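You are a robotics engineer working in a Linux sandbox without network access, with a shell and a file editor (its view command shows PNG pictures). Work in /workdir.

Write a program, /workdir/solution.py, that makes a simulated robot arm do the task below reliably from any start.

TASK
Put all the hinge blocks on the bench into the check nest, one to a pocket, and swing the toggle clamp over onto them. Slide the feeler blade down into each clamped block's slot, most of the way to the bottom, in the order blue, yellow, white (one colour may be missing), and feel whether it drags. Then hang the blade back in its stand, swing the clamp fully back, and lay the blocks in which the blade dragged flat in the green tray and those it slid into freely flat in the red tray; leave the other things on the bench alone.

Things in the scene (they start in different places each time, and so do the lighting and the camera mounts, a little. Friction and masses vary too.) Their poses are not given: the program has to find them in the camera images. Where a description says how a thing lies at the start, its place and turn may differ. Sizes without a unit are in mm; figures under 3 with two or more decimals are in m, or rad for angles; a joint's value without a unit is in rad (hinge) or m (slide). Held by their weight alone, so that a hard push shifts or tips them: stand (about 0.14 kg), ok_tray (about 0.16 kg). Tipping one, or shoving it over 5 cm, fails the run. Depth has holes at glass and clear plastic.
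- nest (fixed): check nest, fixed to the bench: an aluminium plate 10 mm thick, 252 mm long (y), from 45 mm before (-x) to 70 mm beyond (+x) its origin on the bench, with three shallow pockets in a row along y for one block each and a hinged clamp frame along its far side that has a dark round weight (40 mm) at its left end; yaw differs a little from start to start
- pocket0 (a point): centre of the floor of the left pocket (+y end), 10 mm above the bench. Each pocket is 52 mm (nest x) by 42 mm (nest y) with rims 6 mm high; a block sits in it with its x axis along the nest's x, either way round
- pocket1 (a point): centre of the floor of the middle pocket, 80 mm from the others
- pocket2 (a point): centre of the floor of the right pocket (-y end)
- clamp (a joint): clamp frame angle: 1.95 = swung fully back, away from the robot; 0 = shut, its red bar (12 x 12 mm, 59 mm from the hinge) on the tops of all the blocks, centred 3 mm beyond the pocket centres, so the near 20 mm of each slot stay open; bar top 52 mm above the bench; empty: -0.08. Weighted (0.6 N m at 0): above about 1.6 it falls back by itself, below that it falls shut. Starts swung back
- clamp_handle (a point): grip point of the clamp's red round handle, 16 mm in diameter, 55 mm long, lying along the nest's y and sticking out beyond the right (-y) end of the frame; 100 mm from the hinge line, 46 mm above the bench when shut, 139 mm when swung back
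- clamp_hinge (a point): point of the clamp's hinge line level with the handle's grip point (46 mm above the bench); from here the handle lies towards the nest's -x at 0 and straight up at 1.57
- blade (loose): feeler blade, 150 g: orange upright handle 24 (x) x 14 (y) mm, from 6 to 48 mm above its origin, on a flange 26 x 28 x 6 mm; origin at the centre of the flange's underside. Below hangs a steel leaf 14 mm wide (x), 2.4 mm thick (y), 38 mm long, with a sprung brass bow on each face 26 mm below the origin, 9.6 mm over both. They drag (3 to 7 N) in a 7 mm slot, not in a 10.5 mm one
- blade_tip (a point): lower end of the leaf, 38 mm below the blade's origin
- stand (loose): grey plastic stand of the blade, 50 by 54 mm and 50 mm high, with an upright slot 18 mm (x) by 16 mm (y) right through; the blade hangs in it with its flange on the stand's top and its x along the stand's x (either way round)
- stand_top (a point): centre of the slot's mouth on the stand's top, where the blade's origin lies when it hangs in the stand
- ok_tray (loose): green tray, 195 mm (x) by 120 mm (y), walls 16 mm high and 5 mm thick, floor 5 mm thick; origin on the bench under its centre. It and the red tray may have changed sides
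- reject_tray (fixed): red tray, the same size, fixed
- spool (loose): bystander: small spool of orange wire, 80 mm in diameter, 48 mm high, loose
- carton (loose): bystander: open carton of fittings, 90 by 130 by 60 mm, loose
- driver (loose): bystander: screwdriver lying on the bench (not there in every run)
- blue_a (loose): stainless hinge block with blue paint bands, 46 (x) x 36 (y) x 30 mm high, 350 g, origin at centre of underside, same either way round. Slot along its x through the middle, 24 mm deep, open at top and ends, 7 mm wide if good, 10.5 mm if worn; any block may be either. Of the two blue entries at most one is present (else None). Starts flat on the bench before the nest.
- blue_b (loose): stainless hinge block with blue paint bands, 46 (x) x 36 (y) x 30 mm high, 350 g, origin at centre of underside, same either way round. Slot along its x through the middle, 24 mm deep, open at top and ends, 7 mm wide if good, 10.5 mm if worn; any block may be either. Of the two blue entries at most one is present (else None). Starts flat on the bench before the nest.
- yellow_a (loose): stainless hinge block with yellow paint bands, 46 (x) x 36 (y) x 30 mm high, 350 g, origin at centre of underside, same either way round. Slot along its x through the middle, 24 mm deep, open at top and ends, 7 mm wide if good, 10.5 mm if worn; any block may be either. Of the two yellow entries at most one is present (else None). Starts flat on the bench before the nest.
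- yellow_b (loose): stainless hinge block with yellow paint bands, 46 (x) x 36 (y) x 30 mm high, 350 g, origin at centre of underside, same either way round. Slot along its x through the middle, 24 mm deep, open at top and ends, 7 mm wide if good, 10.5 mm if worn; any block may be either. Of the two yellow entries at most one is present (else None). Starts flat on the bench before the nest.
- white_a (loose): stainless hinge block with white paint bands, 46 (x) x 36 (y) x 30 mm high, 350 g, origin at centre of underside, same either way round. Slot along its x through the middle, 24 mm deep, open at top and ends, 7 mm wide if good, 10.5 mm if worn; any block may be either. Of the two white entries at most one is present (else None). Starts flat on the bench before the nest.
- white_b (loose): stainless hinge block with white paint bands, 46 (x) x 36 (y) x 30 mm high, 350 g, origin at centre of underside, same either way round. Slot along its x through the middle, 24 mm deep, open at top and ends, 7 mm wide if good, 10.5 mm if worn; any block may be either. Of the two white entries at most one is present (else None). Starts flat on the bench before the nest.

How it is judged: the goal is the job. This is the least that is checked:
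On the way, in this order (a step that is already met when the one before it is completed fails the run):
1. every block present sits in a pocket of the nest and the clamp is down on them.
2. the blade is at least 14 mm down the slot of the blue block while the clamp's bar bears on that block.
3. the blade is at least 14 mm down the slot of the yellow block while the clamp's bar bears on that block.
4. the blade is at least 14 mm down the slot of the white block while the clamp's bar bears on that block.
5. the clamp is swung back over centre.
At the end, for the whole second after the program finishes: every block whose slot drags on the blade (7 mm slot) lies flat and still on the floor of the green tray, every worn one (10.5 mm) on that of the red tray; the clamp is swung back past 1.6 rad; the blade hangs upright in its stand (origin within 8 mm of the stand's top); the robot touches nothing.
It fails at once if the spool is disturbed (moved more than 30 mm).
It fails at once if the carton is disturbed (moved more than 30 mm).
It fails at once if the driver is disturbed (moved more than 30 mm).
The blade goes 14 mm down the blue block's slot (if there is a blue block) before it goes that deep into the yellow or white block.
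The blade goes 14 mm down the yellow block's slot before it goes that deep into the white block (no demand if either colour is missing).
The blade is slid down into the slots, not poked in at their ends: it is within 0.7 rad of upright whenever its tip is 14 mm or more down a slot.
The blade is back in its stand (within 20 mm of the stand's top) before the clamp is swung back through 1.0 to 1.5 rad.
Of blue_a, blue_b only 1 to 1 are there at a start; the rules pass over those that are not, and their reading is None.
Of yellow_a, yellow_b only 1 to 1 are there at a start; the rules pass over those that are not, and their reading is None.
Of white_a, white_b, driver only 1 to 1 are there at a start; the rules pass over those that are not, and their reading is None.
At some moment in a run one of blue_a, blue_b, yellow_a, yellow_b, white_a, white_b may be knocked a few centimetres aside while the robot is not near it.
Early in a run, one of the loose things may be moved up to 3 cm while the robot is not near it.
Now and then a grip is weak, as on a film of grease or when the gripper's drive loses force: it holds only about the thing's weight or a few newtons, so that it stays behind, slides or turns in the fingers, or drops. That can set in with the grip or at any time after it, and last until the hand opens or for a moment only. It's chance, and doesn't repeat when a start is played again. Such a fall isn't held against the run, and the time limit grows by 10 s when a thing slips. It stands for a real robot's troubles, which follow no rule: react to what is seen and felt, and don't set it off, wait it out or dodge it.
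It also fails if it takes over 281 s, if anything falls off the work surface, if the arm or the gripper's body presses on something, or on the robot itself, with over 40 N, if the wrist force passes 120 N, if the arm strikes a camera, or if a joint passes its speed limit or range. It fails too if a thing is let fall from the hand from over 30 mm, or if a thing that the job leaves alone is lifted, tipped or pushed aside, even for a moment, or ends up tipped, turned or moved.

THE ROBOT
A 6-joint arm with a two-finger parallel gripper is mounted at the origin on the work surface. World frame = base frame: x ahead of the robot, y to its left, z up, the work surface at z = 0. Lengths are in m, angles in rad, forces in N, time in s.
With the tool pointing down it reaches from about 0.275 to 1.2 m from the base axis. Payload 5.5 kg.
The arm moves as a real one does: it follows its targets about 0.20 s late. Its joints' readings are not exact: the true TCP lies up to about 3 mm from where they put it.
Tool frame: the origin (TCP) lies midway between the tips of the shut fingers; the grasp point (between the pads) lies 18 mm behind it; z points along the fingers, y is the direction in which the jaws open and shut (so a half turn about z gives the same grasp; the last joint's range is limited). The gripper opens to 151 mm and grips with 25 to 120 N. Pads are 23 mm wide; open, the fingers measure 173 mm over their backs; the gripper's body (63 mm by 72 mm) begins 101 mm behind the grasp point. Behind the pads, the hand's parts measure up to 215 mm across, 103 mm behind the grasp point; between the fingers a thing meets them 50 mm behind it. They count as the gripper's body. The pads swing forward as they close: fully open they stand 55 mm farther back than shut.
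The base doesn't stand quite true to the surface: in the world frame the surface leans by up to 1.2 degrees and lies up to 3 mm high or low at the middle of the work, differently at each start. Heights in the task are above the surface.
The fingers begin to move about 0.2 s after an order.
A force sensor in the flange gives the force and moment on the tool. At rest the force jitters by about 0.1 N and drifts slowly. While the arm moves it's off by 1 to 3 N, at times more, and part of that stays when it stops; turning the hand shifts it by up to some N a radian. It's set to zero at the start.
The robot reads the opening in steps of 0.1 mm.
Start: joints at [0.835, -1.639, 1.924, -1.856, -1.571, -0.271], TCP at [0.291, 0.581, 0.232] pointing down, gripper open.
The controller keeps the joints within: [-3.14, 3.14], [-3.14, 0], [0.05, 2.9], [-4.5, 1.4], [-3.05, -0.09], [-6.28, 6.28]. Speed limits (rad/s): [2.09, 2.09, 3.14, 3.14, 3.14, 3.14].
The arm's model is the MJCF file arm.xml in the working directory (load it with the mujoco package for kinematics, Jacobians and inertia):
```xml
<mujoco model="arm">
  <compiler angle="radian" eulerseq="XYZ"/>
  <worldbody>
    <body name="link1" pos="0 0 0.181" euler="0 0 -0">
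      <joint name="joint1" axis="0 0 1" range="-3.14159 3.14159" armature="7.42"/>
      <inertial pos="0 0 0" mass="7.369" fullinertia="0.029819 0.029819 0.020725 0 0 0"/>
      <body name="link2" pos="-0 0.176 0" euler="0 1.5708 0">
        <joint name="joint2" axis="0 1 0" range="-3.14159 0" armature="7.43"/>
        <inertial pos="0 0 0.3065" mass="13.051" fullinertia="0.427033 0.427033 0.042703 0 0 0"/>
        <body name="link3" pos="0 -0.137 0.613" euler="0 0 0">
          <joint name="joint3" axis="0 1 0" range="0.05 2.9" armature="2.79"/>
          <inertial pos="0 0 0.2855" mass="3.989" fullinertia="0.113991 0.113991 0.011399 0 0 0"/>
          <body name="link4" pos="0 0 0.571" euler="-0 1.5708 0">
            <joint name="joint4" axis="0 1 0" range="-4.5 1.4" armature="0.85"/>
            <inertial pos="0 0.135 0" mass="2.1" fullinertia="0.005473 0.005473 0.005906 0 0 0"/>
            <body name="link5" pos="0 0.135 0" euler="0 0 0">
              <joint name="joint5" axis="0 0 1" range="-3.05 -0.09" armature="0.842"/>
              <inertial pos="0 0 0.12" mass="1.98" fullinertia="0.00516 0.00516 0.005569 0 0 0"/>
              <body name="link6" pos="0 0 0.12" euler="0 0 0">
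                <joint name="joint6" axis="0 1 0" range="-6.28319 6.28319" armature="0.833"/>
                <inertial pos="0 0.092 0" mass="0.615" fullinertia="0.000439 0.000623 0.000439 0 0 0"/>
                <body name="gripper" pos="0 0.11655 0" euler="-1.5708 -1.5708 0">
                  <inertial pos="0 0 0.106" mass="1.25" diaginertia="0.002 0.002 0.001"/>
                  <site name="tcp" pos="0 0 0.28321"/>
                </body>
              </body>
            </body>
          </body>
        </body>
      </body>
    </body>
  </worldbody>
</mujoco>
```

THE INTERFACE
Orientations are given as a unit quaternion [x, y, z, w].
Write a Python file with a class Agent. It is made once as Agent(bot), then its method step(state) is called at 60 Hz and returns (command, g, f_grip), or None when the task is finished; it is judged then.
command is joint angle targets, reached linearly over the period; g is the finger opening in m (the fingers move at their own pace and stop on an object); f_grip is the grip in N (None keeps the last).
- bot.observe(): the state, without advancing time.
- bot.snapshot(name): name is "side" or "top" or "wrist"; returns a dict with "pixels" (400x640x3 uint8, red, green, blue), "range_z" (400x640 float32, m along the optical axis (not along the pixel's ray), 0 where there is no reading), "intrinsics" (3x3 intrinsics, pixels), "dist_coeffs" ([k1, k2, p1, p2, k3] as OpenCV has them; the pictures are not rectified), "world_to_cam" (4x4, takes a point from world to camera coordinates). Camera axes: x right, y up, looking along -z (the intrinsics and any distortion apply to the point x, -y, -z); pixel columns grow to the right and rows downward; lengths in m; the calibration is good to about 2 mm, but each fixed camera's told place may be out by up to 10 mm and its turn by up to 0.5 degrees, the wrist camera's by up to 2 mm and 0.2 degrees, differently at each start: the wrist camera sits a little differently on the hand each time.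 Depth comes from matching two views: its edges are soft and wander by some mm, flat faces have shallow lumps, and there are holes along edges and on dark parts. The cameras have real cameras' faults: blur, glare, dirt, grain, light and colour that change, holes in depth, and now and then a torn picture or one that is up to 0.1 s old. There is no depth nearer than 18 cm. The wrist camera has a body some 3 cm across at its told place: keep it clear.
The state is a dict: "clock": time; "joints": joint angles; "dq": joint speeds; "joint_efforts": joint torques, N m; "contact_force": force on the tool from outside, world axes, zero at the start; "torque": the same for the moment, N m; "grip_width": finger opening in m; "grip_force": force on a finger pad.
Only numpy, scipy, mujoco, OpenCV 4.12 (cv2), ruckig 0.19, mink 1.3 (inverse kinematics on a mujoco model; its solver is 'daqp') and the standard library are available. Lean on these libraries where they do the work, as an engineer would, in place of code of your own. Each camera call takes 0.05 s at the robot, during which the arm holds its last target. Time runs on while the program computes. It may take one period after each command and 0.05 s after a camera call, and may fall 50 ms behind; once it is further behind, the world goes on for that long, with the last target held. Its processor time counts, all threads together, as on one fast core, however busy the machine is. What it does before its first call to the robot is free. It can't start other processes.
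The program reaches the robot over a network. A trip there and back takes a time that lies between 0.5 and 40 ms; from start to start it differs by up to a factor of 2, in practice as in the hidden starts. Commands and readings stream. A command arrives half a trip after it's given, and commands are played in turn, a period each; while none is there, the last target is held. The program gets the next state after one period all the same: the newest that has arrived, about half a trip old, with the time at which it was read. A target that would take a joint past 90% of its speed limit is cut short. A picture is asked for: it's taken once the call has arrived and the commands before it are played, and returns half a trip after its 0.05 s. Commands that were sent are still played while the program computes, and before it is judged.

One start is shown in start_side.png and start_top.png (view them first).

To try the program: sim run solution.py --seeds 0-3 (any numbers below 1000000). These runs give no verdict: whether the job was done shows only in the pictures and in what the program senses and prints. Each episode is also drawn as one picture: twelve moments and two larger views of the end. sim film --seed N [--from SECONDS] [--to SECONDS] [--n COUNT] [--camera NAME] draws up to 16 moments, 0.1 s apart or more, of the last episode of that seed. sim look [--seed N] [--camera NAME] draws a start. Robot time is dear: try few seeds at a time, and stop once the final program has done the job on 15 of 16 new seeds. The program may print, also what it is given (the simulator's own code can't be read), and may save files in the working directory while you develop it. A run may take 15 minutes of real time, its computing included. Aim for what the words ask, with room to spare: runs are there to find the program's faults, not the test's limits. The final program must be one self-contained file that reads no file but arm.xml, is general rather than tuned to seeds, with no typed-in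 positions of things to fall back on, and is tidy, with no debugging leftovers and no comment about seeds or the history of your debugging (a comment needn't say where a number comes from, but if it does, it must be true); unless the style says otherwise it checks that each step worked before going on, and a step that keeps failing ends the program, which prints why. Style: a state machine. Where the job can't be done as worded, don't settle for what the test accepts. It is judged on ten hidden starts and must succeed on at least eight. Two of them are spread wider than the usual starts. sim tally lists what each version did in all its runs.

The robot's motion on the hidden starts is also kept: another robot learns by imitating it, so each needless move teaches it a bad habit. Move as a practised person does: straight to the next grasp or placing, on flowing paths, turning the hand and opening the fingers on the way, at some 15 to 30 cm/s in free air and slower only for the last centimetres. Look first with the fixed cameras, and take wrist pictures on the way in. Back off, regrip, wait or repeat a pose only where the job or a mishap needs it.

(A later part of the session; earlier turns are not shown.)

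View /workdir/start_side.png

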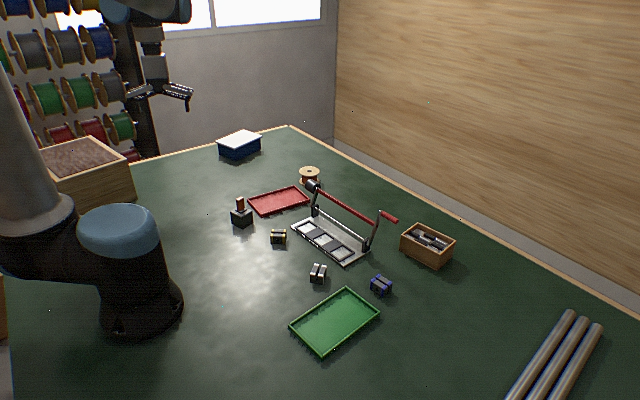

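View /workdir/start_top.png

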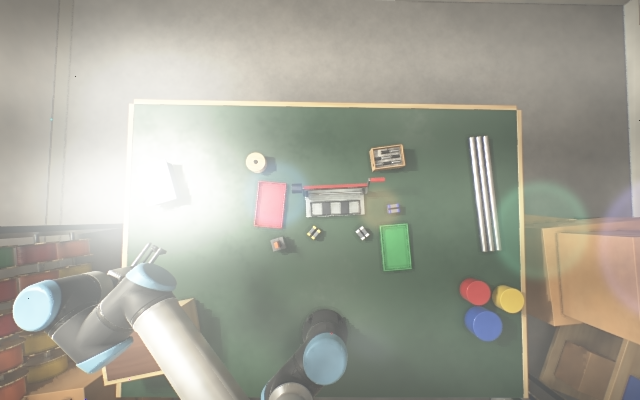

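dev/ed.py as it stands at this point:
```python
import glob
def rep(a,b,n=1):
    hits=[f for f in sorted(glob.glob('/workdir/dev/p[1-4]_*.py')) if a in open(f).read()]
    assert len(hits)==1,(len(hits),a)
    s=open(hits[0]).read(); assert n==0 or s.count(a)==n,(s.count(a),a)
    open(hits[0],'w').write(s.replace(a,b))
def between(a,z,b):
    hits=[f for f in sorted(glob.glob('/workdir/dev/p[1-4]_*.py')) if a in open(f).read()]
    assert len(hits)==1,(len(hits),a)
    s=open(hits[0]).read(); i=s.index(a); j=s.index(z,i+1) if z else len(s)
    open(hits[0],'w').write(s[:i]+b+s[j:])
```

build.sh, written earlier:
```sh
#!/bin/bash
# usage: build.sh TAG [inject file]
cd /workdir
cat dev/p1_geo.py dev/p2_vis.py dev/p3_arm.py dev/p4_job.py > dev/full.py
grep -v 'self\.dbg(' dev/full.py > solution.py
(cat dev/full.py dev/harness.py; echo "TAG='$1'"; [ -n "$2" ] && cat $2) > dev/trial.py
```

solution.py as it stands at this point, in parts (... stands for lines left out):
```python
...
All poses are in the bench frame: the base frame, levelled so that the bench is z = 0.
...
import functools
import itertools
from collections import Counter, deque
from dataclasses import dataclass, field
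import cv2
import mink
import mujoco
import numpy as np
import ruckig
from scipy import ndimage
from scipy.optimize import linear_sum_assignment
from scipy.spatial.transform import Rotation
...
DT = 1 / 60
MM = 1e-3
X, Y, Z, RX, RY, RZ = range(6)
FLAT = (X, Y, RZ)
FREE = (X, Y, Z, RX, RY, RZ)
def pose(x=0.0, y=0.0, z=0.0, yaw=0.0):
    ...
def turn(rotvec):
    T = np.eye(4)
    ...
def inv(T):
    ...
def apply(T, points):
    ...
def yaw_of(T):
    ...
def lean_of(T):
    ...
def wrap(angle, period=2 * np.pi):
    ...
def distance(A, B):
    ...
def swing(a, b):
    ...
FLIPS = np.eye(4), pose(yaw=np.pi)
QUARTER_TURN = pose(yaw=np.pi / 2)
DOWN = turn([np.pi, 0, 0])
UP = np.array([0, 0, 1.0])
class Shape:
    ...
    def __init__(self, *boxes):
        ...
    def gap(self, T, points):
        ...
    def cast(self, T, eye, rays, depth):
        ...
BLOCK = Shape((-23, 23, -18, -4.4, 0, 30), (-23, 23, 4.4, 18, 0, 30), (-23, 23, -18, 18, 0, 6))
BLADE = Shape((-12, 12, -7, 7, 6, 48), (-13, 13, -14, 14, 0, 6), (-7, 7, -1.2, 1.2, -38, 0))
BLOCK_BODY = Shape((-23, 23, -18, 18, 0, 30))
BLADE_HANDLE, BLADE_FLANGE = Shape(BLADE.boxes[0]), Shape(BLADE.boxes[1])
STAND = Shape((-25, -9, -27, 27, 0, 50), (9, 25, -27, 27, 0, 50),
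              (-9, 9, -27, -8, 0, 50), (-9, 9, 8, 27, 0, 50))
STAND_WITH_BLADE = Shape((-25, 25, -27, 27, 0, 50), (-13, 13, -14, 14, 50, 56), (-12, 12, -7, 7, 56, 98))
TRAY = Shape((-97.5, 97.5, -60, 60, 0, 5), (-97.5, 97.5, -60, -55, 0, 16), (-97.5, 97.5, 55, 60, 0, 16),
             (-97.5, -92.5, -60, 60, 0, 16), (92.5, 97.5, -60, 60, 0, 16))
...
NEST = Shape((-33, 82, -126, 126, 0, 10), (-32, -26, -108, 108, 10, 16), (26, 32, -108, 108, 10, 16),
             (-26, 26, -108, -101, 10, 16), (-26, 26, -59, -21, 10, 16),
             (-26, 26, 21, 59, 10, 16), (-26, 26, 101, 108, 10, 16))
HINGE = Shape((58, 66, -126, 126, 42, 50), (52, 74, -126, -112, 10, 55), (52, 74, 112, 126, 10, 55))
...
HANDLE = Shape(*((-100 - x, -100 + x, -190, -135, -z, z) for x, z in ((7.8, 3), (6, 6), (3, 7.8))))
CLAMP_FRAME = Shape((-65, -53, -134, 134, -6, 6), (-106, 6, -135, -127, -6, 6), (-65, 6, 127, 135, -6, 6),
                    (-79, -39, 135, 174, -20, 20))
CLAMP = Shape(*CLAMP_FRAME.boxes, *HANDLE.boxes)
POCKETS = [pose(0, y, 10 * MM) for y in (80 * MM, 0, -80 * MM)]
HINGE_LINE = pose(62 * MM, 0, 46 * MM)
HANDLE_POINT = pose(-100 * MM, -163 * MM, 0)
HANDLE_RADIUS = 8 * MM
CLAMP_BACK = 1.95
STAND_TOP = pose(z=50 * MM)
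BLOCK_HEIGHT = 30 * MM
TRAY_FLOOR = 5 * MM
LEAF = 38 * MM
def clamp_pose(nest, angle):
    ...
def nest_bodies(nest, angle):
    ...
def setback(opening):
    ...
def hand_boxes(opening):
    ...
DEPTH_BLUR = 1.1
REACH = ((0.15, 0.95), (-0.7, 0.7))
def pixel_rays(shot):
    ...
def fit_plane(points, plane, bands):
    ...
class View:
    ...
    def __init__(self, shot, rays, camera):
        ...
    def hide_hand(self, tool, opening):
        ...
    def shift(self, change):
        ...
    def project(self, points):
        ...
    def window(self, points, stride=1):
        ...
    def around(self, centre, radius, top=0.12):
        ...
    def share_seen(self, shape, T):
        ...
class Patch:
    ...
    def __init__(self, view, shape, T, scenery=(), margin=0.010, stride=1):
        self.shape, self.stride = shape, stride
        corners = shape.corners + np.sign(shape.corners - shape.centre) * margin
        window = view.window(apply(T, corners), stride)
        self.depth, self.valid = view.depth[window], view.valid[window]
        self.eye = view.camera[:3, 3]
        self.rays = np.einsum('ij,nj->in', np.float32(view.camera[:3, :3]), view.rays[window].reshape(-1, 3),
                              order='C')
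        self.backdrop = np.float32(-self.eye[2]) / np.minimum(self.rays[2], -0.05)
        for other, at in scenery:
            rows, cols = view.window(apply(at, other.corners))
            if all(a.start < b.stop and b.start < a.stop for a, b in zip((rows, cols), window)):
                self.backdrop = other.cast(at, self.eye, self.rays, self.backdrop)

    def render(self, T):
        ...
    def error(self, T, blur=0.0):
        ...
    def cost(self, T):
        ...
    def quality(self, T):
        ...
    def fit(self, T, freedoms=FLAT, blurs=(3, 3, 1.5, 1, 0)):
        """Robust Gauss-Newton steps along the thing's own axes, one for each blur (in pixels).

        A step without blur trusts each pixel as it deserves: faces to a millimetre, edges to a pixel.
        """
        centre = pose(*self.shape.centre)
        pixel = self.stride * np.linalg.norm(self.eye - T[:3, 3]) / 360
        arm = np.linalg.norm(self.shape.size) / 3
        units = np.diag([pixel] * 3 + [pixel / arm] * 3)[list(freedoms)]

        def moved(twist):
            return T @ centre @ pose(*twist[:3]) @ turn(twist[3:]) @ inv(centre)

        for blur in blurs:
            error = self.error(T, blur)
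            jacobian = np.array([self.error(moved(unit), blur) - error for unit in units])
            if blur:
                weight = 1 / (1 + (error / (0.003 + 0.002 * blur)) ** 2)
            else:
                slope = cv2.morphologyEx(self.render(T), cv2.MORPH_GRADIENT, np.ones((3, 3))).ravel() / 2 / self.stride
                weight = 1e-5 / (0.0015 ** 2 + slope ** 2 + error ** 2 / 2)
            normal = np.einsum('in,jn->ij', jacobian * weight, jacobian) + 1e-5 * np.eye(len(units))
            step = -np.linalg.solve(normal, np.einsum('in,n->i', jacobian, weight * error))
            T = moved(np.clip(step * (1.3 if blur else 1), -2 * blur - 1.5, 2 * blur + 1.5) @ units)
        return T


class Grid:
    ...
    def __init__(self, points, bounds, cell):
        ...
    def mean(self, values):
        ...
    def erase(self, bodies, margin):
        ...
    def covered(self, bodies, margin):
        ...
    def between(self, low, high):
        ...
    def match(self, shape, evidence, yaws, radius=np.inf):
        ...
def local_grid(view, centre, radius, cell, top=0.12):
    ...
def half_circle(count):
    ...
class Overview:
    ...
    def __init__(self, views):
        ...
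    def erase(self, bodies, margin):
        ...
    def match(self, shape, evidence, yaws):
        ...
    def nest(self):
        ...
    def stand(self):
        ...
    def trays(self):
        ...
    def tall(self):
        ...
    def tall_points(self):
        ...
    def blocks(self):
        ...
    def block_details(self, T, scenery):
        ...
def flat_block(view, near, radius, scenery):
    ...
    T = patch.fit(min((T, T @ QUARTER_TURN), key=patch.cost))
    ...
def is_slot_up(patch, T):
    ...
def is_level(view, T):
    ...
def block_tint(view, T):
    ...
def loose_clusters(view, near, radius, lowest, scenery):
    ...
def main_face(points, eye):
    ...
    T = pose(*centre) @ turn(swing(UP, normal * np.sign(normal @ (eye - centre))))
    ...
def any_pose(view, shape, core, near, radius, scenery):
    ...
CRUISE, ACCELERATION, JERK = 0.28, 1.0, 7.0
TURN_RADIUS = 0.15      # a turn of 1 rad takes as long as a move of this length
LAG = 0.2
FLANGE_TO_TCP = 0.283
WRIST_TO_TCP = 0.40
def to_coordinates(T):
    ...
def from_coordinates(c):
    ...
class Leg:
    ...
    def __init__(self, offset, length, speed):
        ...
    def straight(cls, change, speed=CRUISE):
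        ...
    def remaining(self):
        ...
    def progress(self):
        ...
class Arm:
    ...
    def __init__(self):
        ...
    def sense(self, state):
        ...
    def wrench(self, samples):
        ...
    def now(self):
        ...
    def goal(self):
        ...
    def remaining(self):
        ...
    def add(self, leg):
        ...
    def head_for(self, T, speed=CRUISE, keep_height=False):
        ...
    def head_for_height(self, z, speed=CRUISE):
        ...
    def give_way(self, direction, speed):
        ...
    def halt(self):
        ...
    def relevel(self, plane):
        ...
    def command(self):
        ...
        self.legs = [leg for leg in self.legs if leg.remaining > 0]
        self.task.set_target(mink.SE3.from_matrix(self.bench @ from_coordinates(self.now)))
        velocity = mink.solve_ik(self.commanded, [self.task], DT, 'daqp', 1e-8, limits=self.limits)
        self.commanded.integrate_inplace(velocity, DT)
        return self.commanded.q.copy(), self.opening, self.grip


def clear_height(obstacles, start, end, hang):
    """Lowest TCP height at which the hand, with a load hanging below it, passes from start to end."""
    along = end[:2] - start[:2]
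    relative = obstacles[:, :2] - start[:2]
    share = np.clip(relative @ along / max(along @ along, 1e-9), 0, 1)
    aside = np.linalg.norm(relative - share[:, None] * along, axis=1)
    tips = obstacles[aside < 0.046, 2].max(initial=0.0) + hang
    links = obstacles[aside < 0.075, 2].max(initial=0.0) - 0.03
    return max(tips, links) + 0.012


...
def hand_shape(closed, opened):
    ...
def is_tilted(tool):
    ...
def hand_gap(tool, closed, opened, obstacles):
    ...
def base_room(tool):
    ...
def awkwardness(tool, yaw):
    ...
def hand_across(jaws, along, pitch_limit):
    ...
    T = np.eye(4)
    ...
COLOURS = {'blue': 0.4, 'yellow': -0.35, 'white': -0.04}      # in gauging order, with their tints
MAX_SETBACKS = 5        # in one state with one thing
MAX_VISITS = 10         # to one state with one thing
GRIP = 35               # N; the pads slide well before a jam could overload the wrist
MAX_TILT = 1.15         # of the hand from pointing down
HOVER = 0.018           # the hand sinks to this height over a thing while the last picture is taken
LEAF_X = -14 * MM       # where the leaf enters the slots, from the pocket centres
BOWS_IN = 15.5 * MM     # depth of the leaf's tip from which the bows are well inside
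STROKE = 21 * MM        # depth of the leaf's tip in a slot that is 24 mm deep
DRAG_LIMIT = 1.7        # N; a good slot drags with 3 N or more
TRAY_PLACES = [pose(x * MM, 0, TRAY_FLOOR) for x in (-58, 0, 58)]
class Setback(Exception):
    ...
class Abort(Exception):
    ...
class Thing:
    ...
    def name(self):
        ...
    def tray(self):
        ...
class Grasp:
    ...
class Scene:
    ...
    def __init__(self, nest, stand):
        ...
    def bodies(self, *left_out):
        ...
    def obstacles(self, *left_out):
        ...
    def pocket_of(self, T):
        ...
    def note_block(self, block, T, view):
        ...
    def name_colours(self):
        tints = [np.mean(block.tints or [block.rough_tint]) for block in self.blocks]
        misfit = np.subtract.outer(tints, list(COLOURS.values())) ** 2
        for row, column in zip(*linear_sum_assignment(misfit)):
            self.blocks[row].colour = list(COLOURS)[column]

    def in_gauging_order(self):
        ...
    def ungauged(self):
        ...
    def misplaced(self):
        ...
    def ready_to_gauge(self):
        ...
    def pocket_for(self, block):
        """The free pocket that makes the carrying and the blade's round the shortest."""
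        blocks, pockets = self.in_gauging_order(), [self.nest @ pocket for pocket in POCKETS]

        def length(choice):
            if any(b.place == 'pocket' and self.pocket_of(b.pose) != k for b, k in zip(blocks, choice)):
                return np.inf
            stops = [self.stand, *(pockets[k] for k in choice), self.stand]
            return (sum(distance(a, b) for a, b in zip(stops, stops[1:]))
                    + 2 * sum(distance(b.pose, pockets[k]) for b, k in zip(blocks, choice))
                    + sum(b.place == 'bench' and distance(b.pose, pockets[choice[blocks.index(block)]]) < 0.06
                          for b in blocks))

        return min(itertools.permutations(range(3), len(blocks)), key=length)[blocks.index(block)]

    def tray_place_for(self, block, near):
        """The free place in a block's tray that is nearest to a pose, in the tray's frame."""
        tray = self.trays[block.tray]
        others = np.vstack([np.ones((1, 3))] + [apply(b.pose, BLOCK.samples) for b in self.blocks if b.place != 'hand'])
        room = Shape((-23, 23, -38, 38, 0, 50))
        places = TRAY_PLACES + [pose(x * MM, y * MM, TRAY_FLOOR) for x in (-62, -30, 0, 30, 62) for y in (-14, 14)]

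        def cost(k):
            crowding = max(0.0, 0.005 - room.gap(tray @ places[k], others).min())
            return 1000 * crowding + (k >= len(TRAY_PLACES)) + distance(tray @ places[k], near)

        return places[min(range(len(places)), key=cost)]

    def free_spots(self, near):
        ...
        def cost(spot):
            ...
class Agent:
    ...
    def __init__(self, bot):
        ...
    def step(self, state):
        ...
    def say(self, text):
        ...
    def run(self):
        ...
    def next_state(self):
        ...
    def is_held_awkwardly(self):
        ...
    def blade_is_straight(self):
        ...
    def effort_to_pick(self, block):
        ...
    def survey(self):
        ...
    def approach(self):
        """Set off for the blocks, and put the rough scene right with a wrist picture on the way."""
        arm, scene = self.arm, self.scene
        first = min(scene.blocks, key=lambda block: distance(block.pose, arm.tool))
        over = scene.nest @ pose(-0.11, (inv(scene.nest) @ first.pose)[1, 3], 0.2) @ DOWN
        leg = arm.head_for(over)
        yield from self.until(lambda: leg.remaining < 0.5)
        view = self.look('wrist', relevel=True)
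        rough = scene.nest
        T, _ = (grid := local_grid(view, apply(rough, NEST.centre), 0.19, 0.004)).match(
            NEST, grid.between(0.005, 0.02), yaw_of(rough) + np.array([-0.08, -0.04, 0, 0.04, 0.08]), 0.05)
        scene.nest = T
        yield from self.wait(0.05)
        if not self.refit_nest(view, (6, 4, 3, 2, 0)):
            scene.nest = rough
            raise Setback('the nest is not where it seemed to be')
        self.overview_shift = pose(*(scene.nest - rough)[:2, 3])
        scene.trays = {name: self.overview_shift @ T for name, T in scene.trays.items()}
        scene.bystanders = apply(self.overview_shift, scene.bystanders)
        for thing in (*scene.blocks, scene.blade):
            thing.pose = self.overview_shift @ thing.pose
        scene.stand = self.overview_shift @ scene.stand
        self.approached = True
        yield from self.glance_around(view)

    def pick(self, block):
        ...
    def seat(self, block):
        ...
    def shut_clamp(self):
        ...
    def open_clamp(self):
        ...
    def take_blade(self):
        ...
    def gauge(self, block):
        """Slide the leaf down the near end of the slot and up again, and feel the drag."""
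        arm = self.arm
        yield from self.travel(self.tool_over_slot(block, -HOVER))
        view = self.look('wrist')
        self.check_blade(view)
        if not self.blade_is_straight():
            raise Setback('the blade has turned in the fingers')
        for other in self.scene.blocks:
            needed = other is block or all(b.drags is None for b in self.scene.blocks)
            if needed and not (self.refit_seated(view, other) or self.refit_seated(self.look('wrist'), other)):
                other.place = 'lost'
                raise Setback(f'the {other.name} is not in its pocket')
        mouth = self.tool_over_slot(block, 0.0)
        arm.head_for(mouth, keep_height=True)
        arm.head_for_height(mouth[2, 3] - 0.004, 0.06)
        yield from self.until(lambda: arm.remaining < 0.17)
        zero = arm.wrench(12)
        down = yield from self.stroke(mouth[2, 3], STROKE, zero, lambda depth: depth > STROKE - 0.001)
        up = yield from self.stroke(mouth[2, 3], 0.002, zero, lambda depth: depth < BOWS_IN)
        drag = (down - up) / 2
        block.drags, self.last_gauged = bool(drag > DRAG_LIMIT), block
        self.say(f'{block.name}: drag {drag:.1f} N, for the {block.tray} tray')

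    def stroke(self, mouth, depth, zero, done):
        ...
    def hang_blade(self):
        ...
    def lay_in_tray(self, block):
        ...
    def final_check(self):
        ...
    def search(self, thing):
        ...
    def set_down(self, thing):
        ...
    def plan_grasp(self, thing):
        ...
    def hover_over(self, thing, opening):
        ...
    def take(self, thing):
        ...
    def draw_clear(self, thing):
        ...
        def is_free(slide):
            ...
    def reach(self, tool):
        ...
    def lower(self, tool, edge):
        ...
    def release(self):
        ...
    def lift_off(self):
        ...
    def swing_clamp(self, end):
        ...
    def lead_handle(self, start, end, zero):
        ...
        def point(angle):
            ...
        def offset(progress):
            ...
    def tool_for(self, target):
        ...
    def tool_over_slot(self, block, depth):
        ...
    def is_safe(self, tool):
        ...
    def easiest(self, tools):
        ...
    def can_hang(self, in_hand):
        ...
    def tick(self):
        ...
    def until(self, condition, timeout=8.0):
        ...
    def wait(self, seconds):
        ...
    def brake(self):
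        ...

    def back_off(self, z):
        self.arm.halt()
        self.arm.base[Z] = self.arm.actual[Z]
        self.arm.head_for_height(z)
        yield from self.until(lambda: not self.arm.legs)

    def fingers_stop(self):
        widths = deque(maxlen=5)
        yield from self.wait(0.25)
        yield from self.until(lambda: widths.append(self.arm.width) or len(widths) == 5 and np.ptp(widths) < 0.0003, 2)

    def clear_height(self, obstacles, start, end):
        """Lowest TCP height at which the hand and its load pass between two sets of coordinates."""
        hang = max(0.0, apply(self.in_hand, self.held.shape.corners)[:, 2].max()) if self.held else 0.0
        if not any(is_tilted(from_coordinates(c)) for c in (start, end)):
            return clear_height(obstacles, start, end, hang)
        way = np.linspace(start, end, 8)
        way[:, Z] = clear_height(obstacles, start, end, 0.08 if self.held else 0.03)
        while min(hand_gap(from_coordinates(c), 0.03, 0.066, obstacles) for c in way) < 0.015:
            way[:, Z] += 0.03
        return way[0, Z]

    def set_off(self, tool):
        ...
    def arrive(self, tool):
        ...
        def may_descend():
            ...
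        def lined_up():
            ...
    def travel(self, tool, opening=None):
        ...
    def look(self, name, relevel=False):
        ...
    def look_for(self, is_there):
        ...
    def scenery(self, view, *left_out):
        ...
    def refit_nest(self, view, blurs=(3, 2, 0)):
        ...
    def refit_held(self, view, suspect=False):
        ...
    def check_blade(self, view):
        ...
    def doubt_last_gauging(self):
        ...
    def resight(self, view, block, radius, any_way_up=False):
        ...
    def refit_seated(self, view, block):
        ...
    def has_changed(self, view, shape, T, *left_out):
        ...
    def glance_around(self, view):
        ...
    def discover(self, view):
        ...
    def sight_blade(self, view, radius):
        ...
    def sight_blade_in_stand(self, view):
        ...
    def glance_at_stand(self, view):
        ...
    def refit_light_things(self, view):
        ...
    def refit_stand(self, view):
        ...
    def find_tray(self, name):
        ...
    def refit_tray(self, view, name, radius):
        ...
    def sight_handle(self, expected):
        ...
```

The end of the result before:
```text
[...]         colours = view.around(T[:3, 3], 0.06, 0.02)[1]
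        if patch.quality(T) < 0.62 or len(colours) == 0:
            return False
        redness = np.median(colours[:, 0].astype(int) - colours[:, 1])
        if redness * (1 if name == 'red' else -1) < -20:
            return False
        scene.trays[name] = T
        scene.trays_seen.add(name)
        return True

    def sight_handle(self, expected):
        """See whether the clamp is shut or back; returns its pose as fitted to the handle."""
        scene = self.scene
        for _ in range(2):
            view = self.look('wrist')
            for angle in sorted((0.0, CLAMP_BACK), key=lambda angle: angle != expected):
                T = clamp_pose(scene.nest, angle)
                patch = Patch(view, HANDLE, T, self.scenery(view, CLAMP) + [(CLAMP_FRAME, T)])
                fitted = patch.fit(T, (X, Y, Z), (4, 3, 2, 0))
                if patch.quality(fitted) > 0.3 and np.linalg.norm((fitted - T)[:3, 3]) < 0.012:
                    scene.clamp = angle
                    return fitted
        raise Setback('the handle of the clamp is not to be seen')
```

```bash
cd /workdir/dev; python - <<'E'
from ed import *
between("        over = scene.nest @ pose(-0.11","        scene.trays = {name: self.overview_shift",'''        rough = scene.nest
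        leg = arm.head_for(rough @ pose(-0.1, np.clip((inv(rough) @ first.pose)[1, 3], -0.15, 0.15), 0.2) @ DOWN)
        yield from self.until(lambda: leg.remaining < 0.5)
        view = self.look('wrist', relevel=True)
        grid = local_grid(view, apply(rough, NEST.centre), 0.19, 0.004)
        scene.nest, _ = grid.match(NEST, grid.between(0.005, 0.02), yaw_of(rough) + np.linspace(-0.08, 0.08, 5), 0.05)
        yield from self.wait(3 * DT)
        if not self.refit_nest(view, (6, 4, 3, 2, 0)):
            scene.nest = rough
            raise Setback('the nest is not where it seemed to be')
        self.overview_shift = pose(*(scene.nest - rough)[:2, 3])
''')
between("    def fingers_stop(","    def clear_height(",'''    def fingers_stop(self):
        yield from self.wait(0.25)
        widths = deque(maxlen=5)
        for _ in range(round(2 / DT)):
            widths.append(self.arm.width)
            if len(widths) == widths.maxlen and np.ptp(widths) < 0.0003:
                return
            yield from self.tick()

''')
rep("def clear_height(obstacles, start, end, hang):","def upright_clearance(obstacles, start, end, hang):")
rep("at which the hand, with a load hanging below it, passes from start to end","at which the upright hand passes from start to end, with a load hanging below it")
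rep("return clear_height(obstacles, start, end, hang)","return upright_clearance(obstacles, start, end, hang)")
rep("way[:, Z] = clear_height(","way[:, Z] = upright_clearance(")
rep("self.eye - T[:3, 3]) / 360","self.eye - T[:3, 3]) / self.focal")
rep("        self.eye = view.camera[:3, 3]","        self.eye, self.focal = view.camera[:3, 3], view.lens[0][0, 0]")
rep("tints = [np.mean(block.tints or [block.rough_tint]) for block in self.blocks]","tints = [(0.3 * block.rough_tint + sum(block.tints)) / (0.3 + len(block.tints)) for block in self.blocks]\n        self.dbg = tints")
between("            stops = [self.stand","        return min(itertools.perm",'''            stops = [self.stand, *(pockets[k] for k in choice), self.stand]
            own = pockets[choice[blocks.index(block)]]
            blocked = any(b.place == 'bench' and distance(b.pose, own) < 0.06 for b in blocks)
            return (blocked + sum(distance(a, b) for a, b in zip(stops, stops[1:]))
                    + 2 * sum(distance(b.pose, pockets[k]) for b, k in zip(blocks, choice)))

''')
rep("        others = np.vstack([np.ones((1, 3))] + [apply(b.pose, BLOCK.samples) for b in self.blocks if b.place != 'hand'])\n","        others = np.reshape([apply(b.pose, BLOCK.samples) for b in self.blocks if b is not block], (-1, 3))\n")
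rep("others).min())","others).min(initial=1.0))")
rep("        self.dbg = tints","        self.dbg(tints)" )
rep("\n        self.dbg(tints)","")
rep("        self.say(f'{block.name}: drag","        self.dbg('tints', block.rough_tint, np.array(block.tints), down, up)\n        self.say(f'{block.name}: drag")
E
cd ..; dev/build.sh j; sim run dev/trial.py --seeds 20-27 | grep -v '^ *[0-9.]* s \|drawn\|printed'; grep -h 'setback\|finished\|giving\|moved\|tints\|touch\|survey' data/j_*.txt
```

```text
seed 20: ran (71.29 s, 0.41 s of it while the program computed)
  peaks (forces smoothed over 0.04 s; joint_speed as a share of its limit): {'wrist_N': 27.14, 'joint_speed': 0.72}
    log j_4367
seed 21: ran (74.0 s, 0.54 s of it while the program computed)
  peaks (forces smoothed over 0.04 s; joint_speed as a share of its limit): {'wrist_N': 56.16, 'joint_speed': 0.68}
    log j_1133
    log j_1133
seed 22: ran (58.46 s, 0.27 s of it while the program computed)
  peaks (forces smoothed over 0.04 s; joint_speed as a share of its limit): {'wrist_N': 37.57, 'joint_speed': 0.64}
    log j_8949
    log j_8949
    log j_8949
seed 23: ran (77.0 s, 0.55 s of it while the program computed)
  peaks (forces smoothed over 0.04 s; joint_speed as a share of its limit): {'wrist_N': 25.1, 'joint_speed': 0.62}
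    log j_2920
    log j_2920
seed 24: ran (57.86 s, 0.38 s of it while the program computed)
  peaks (forces smoothed over 0.04 s; joint_speed as a share of its limit): {'wrist_N': 41.92, 'joint_speed': 0.64}
    log j_5821
    log j_5821
seed 25: ran (72.43 s, 0.42 s of it while the program computed)
  peaks (forces smoothed over 0.04 s; joint_speed as a share of its limit): {'wrist_N': 23.55, 'joint_speed': 0.62}
    log j_9082
seed 26: ran (54.73 s, 0.17 s of it while the program computed)
  peaks (forces smoothed over 0.04 s; joint_speed as a share of its limit): {'wrist_N': 28.43, 'joint_speed': 0.63}
    log j_2726
seed 27: ran (73.82 s, 0.33 s of it while the program computed)
  peaks (forces smoothed over 0.04 s; joint_speed as a share of its limit): {'wrist_N': 20.61, 'joint_speed': 0.61}
    log j_6105
8 run
   0.0 survey
       touch 3.94 0.41
       touch 2.54 0.25
       tints 0.40 [0.56 0.6 ] 5.59 -4.80
       tints -0.31 [-0.54 -0.49 -0.5 ] -0.41 -0.47
       tints -0.17 [-0.06 -0.03 -0.05] 5.74 -4.94
  72.2 finished: blue block in the green tray, yellow block in the red tray, white block in the green tray
   0.0 survey
       tints 0.19 [0.33 0.43 0.26] -0.87 -1.08
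       tints -0.49 [-0.36 -0.29 -0.22] -0.48 -0.67
  53.2 finished: blue block in the red tray, yellow block in the red tray
   0.0 survey
       tints 0.45 [0.26 0.51 0.39] -0.61 -0.48
       tints -0.49 [-0.39 -0.23 -0.34] 5.88 -4.00
       tints -0.14 [-0.04 -0.02 -0.02] -0.54 -0.57
  75.3 finished: white block in the red tray, blue block in the red tray, yellow block in the green tray
   0.0 survey
       tints 0.67 [0.58 0.51 0.49] -0.66 -0.47
       tints -0.44 [-0.53 -0.49] -0.22 -0.46
       tints -0.05 [-0.05 -0.06 -0.05] -0.66 -0.69
  69.6 finished: blue block in the red tray, yellow block in the red tray, white block in the red tray
   0.0 survey
  22.9 setback: the blade slipped out of the fingers
       tints 0.33 [0.46 0.47 0.48] -0.17 -0.66
       tints 0.09 [-0.22 -0.14 -0.42] 6.01 -4.13
  56.3 finished: yellow block in the green tray, blue block in the red tray
   0.0 survey
   5.4 setback: the blue block slipped out of the fingers
       tints 0.15 [0.39 0.49 0.5  0.49] -0.82 -0.86
       tints -0.37 [-0.4  -0.42 -0.42] 5.62 -4.86
       tints -0.17 [-0.05 -0.05 -0.05] -0.35 -0.48
  72.2 finished: yellow block in the green tray, blue block in the red tray, white block in the red tray
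   0.0 survey
       tints 0.76 [0.56 0.51 0.55] 6.52 -4.84
       tints -0.38 [-0.5  -0.54 -0.56] -0.71 -0.75
  56.8 finished: blue block in the green tray, yellow block in the red tray
   0.0 survey
       tints 0.38 [0.51 0.59 0.57] 6.19 -4.67
       tints -0.51 [-0.4  -0.43 -0.42] -0.11 -0.31
       tints -0.09 [-0.08  0.06  0.04] -0.18 -0.37
  70.8 finished: yellow block in the red tray, blue block in the green tray, white block in the red tray
```

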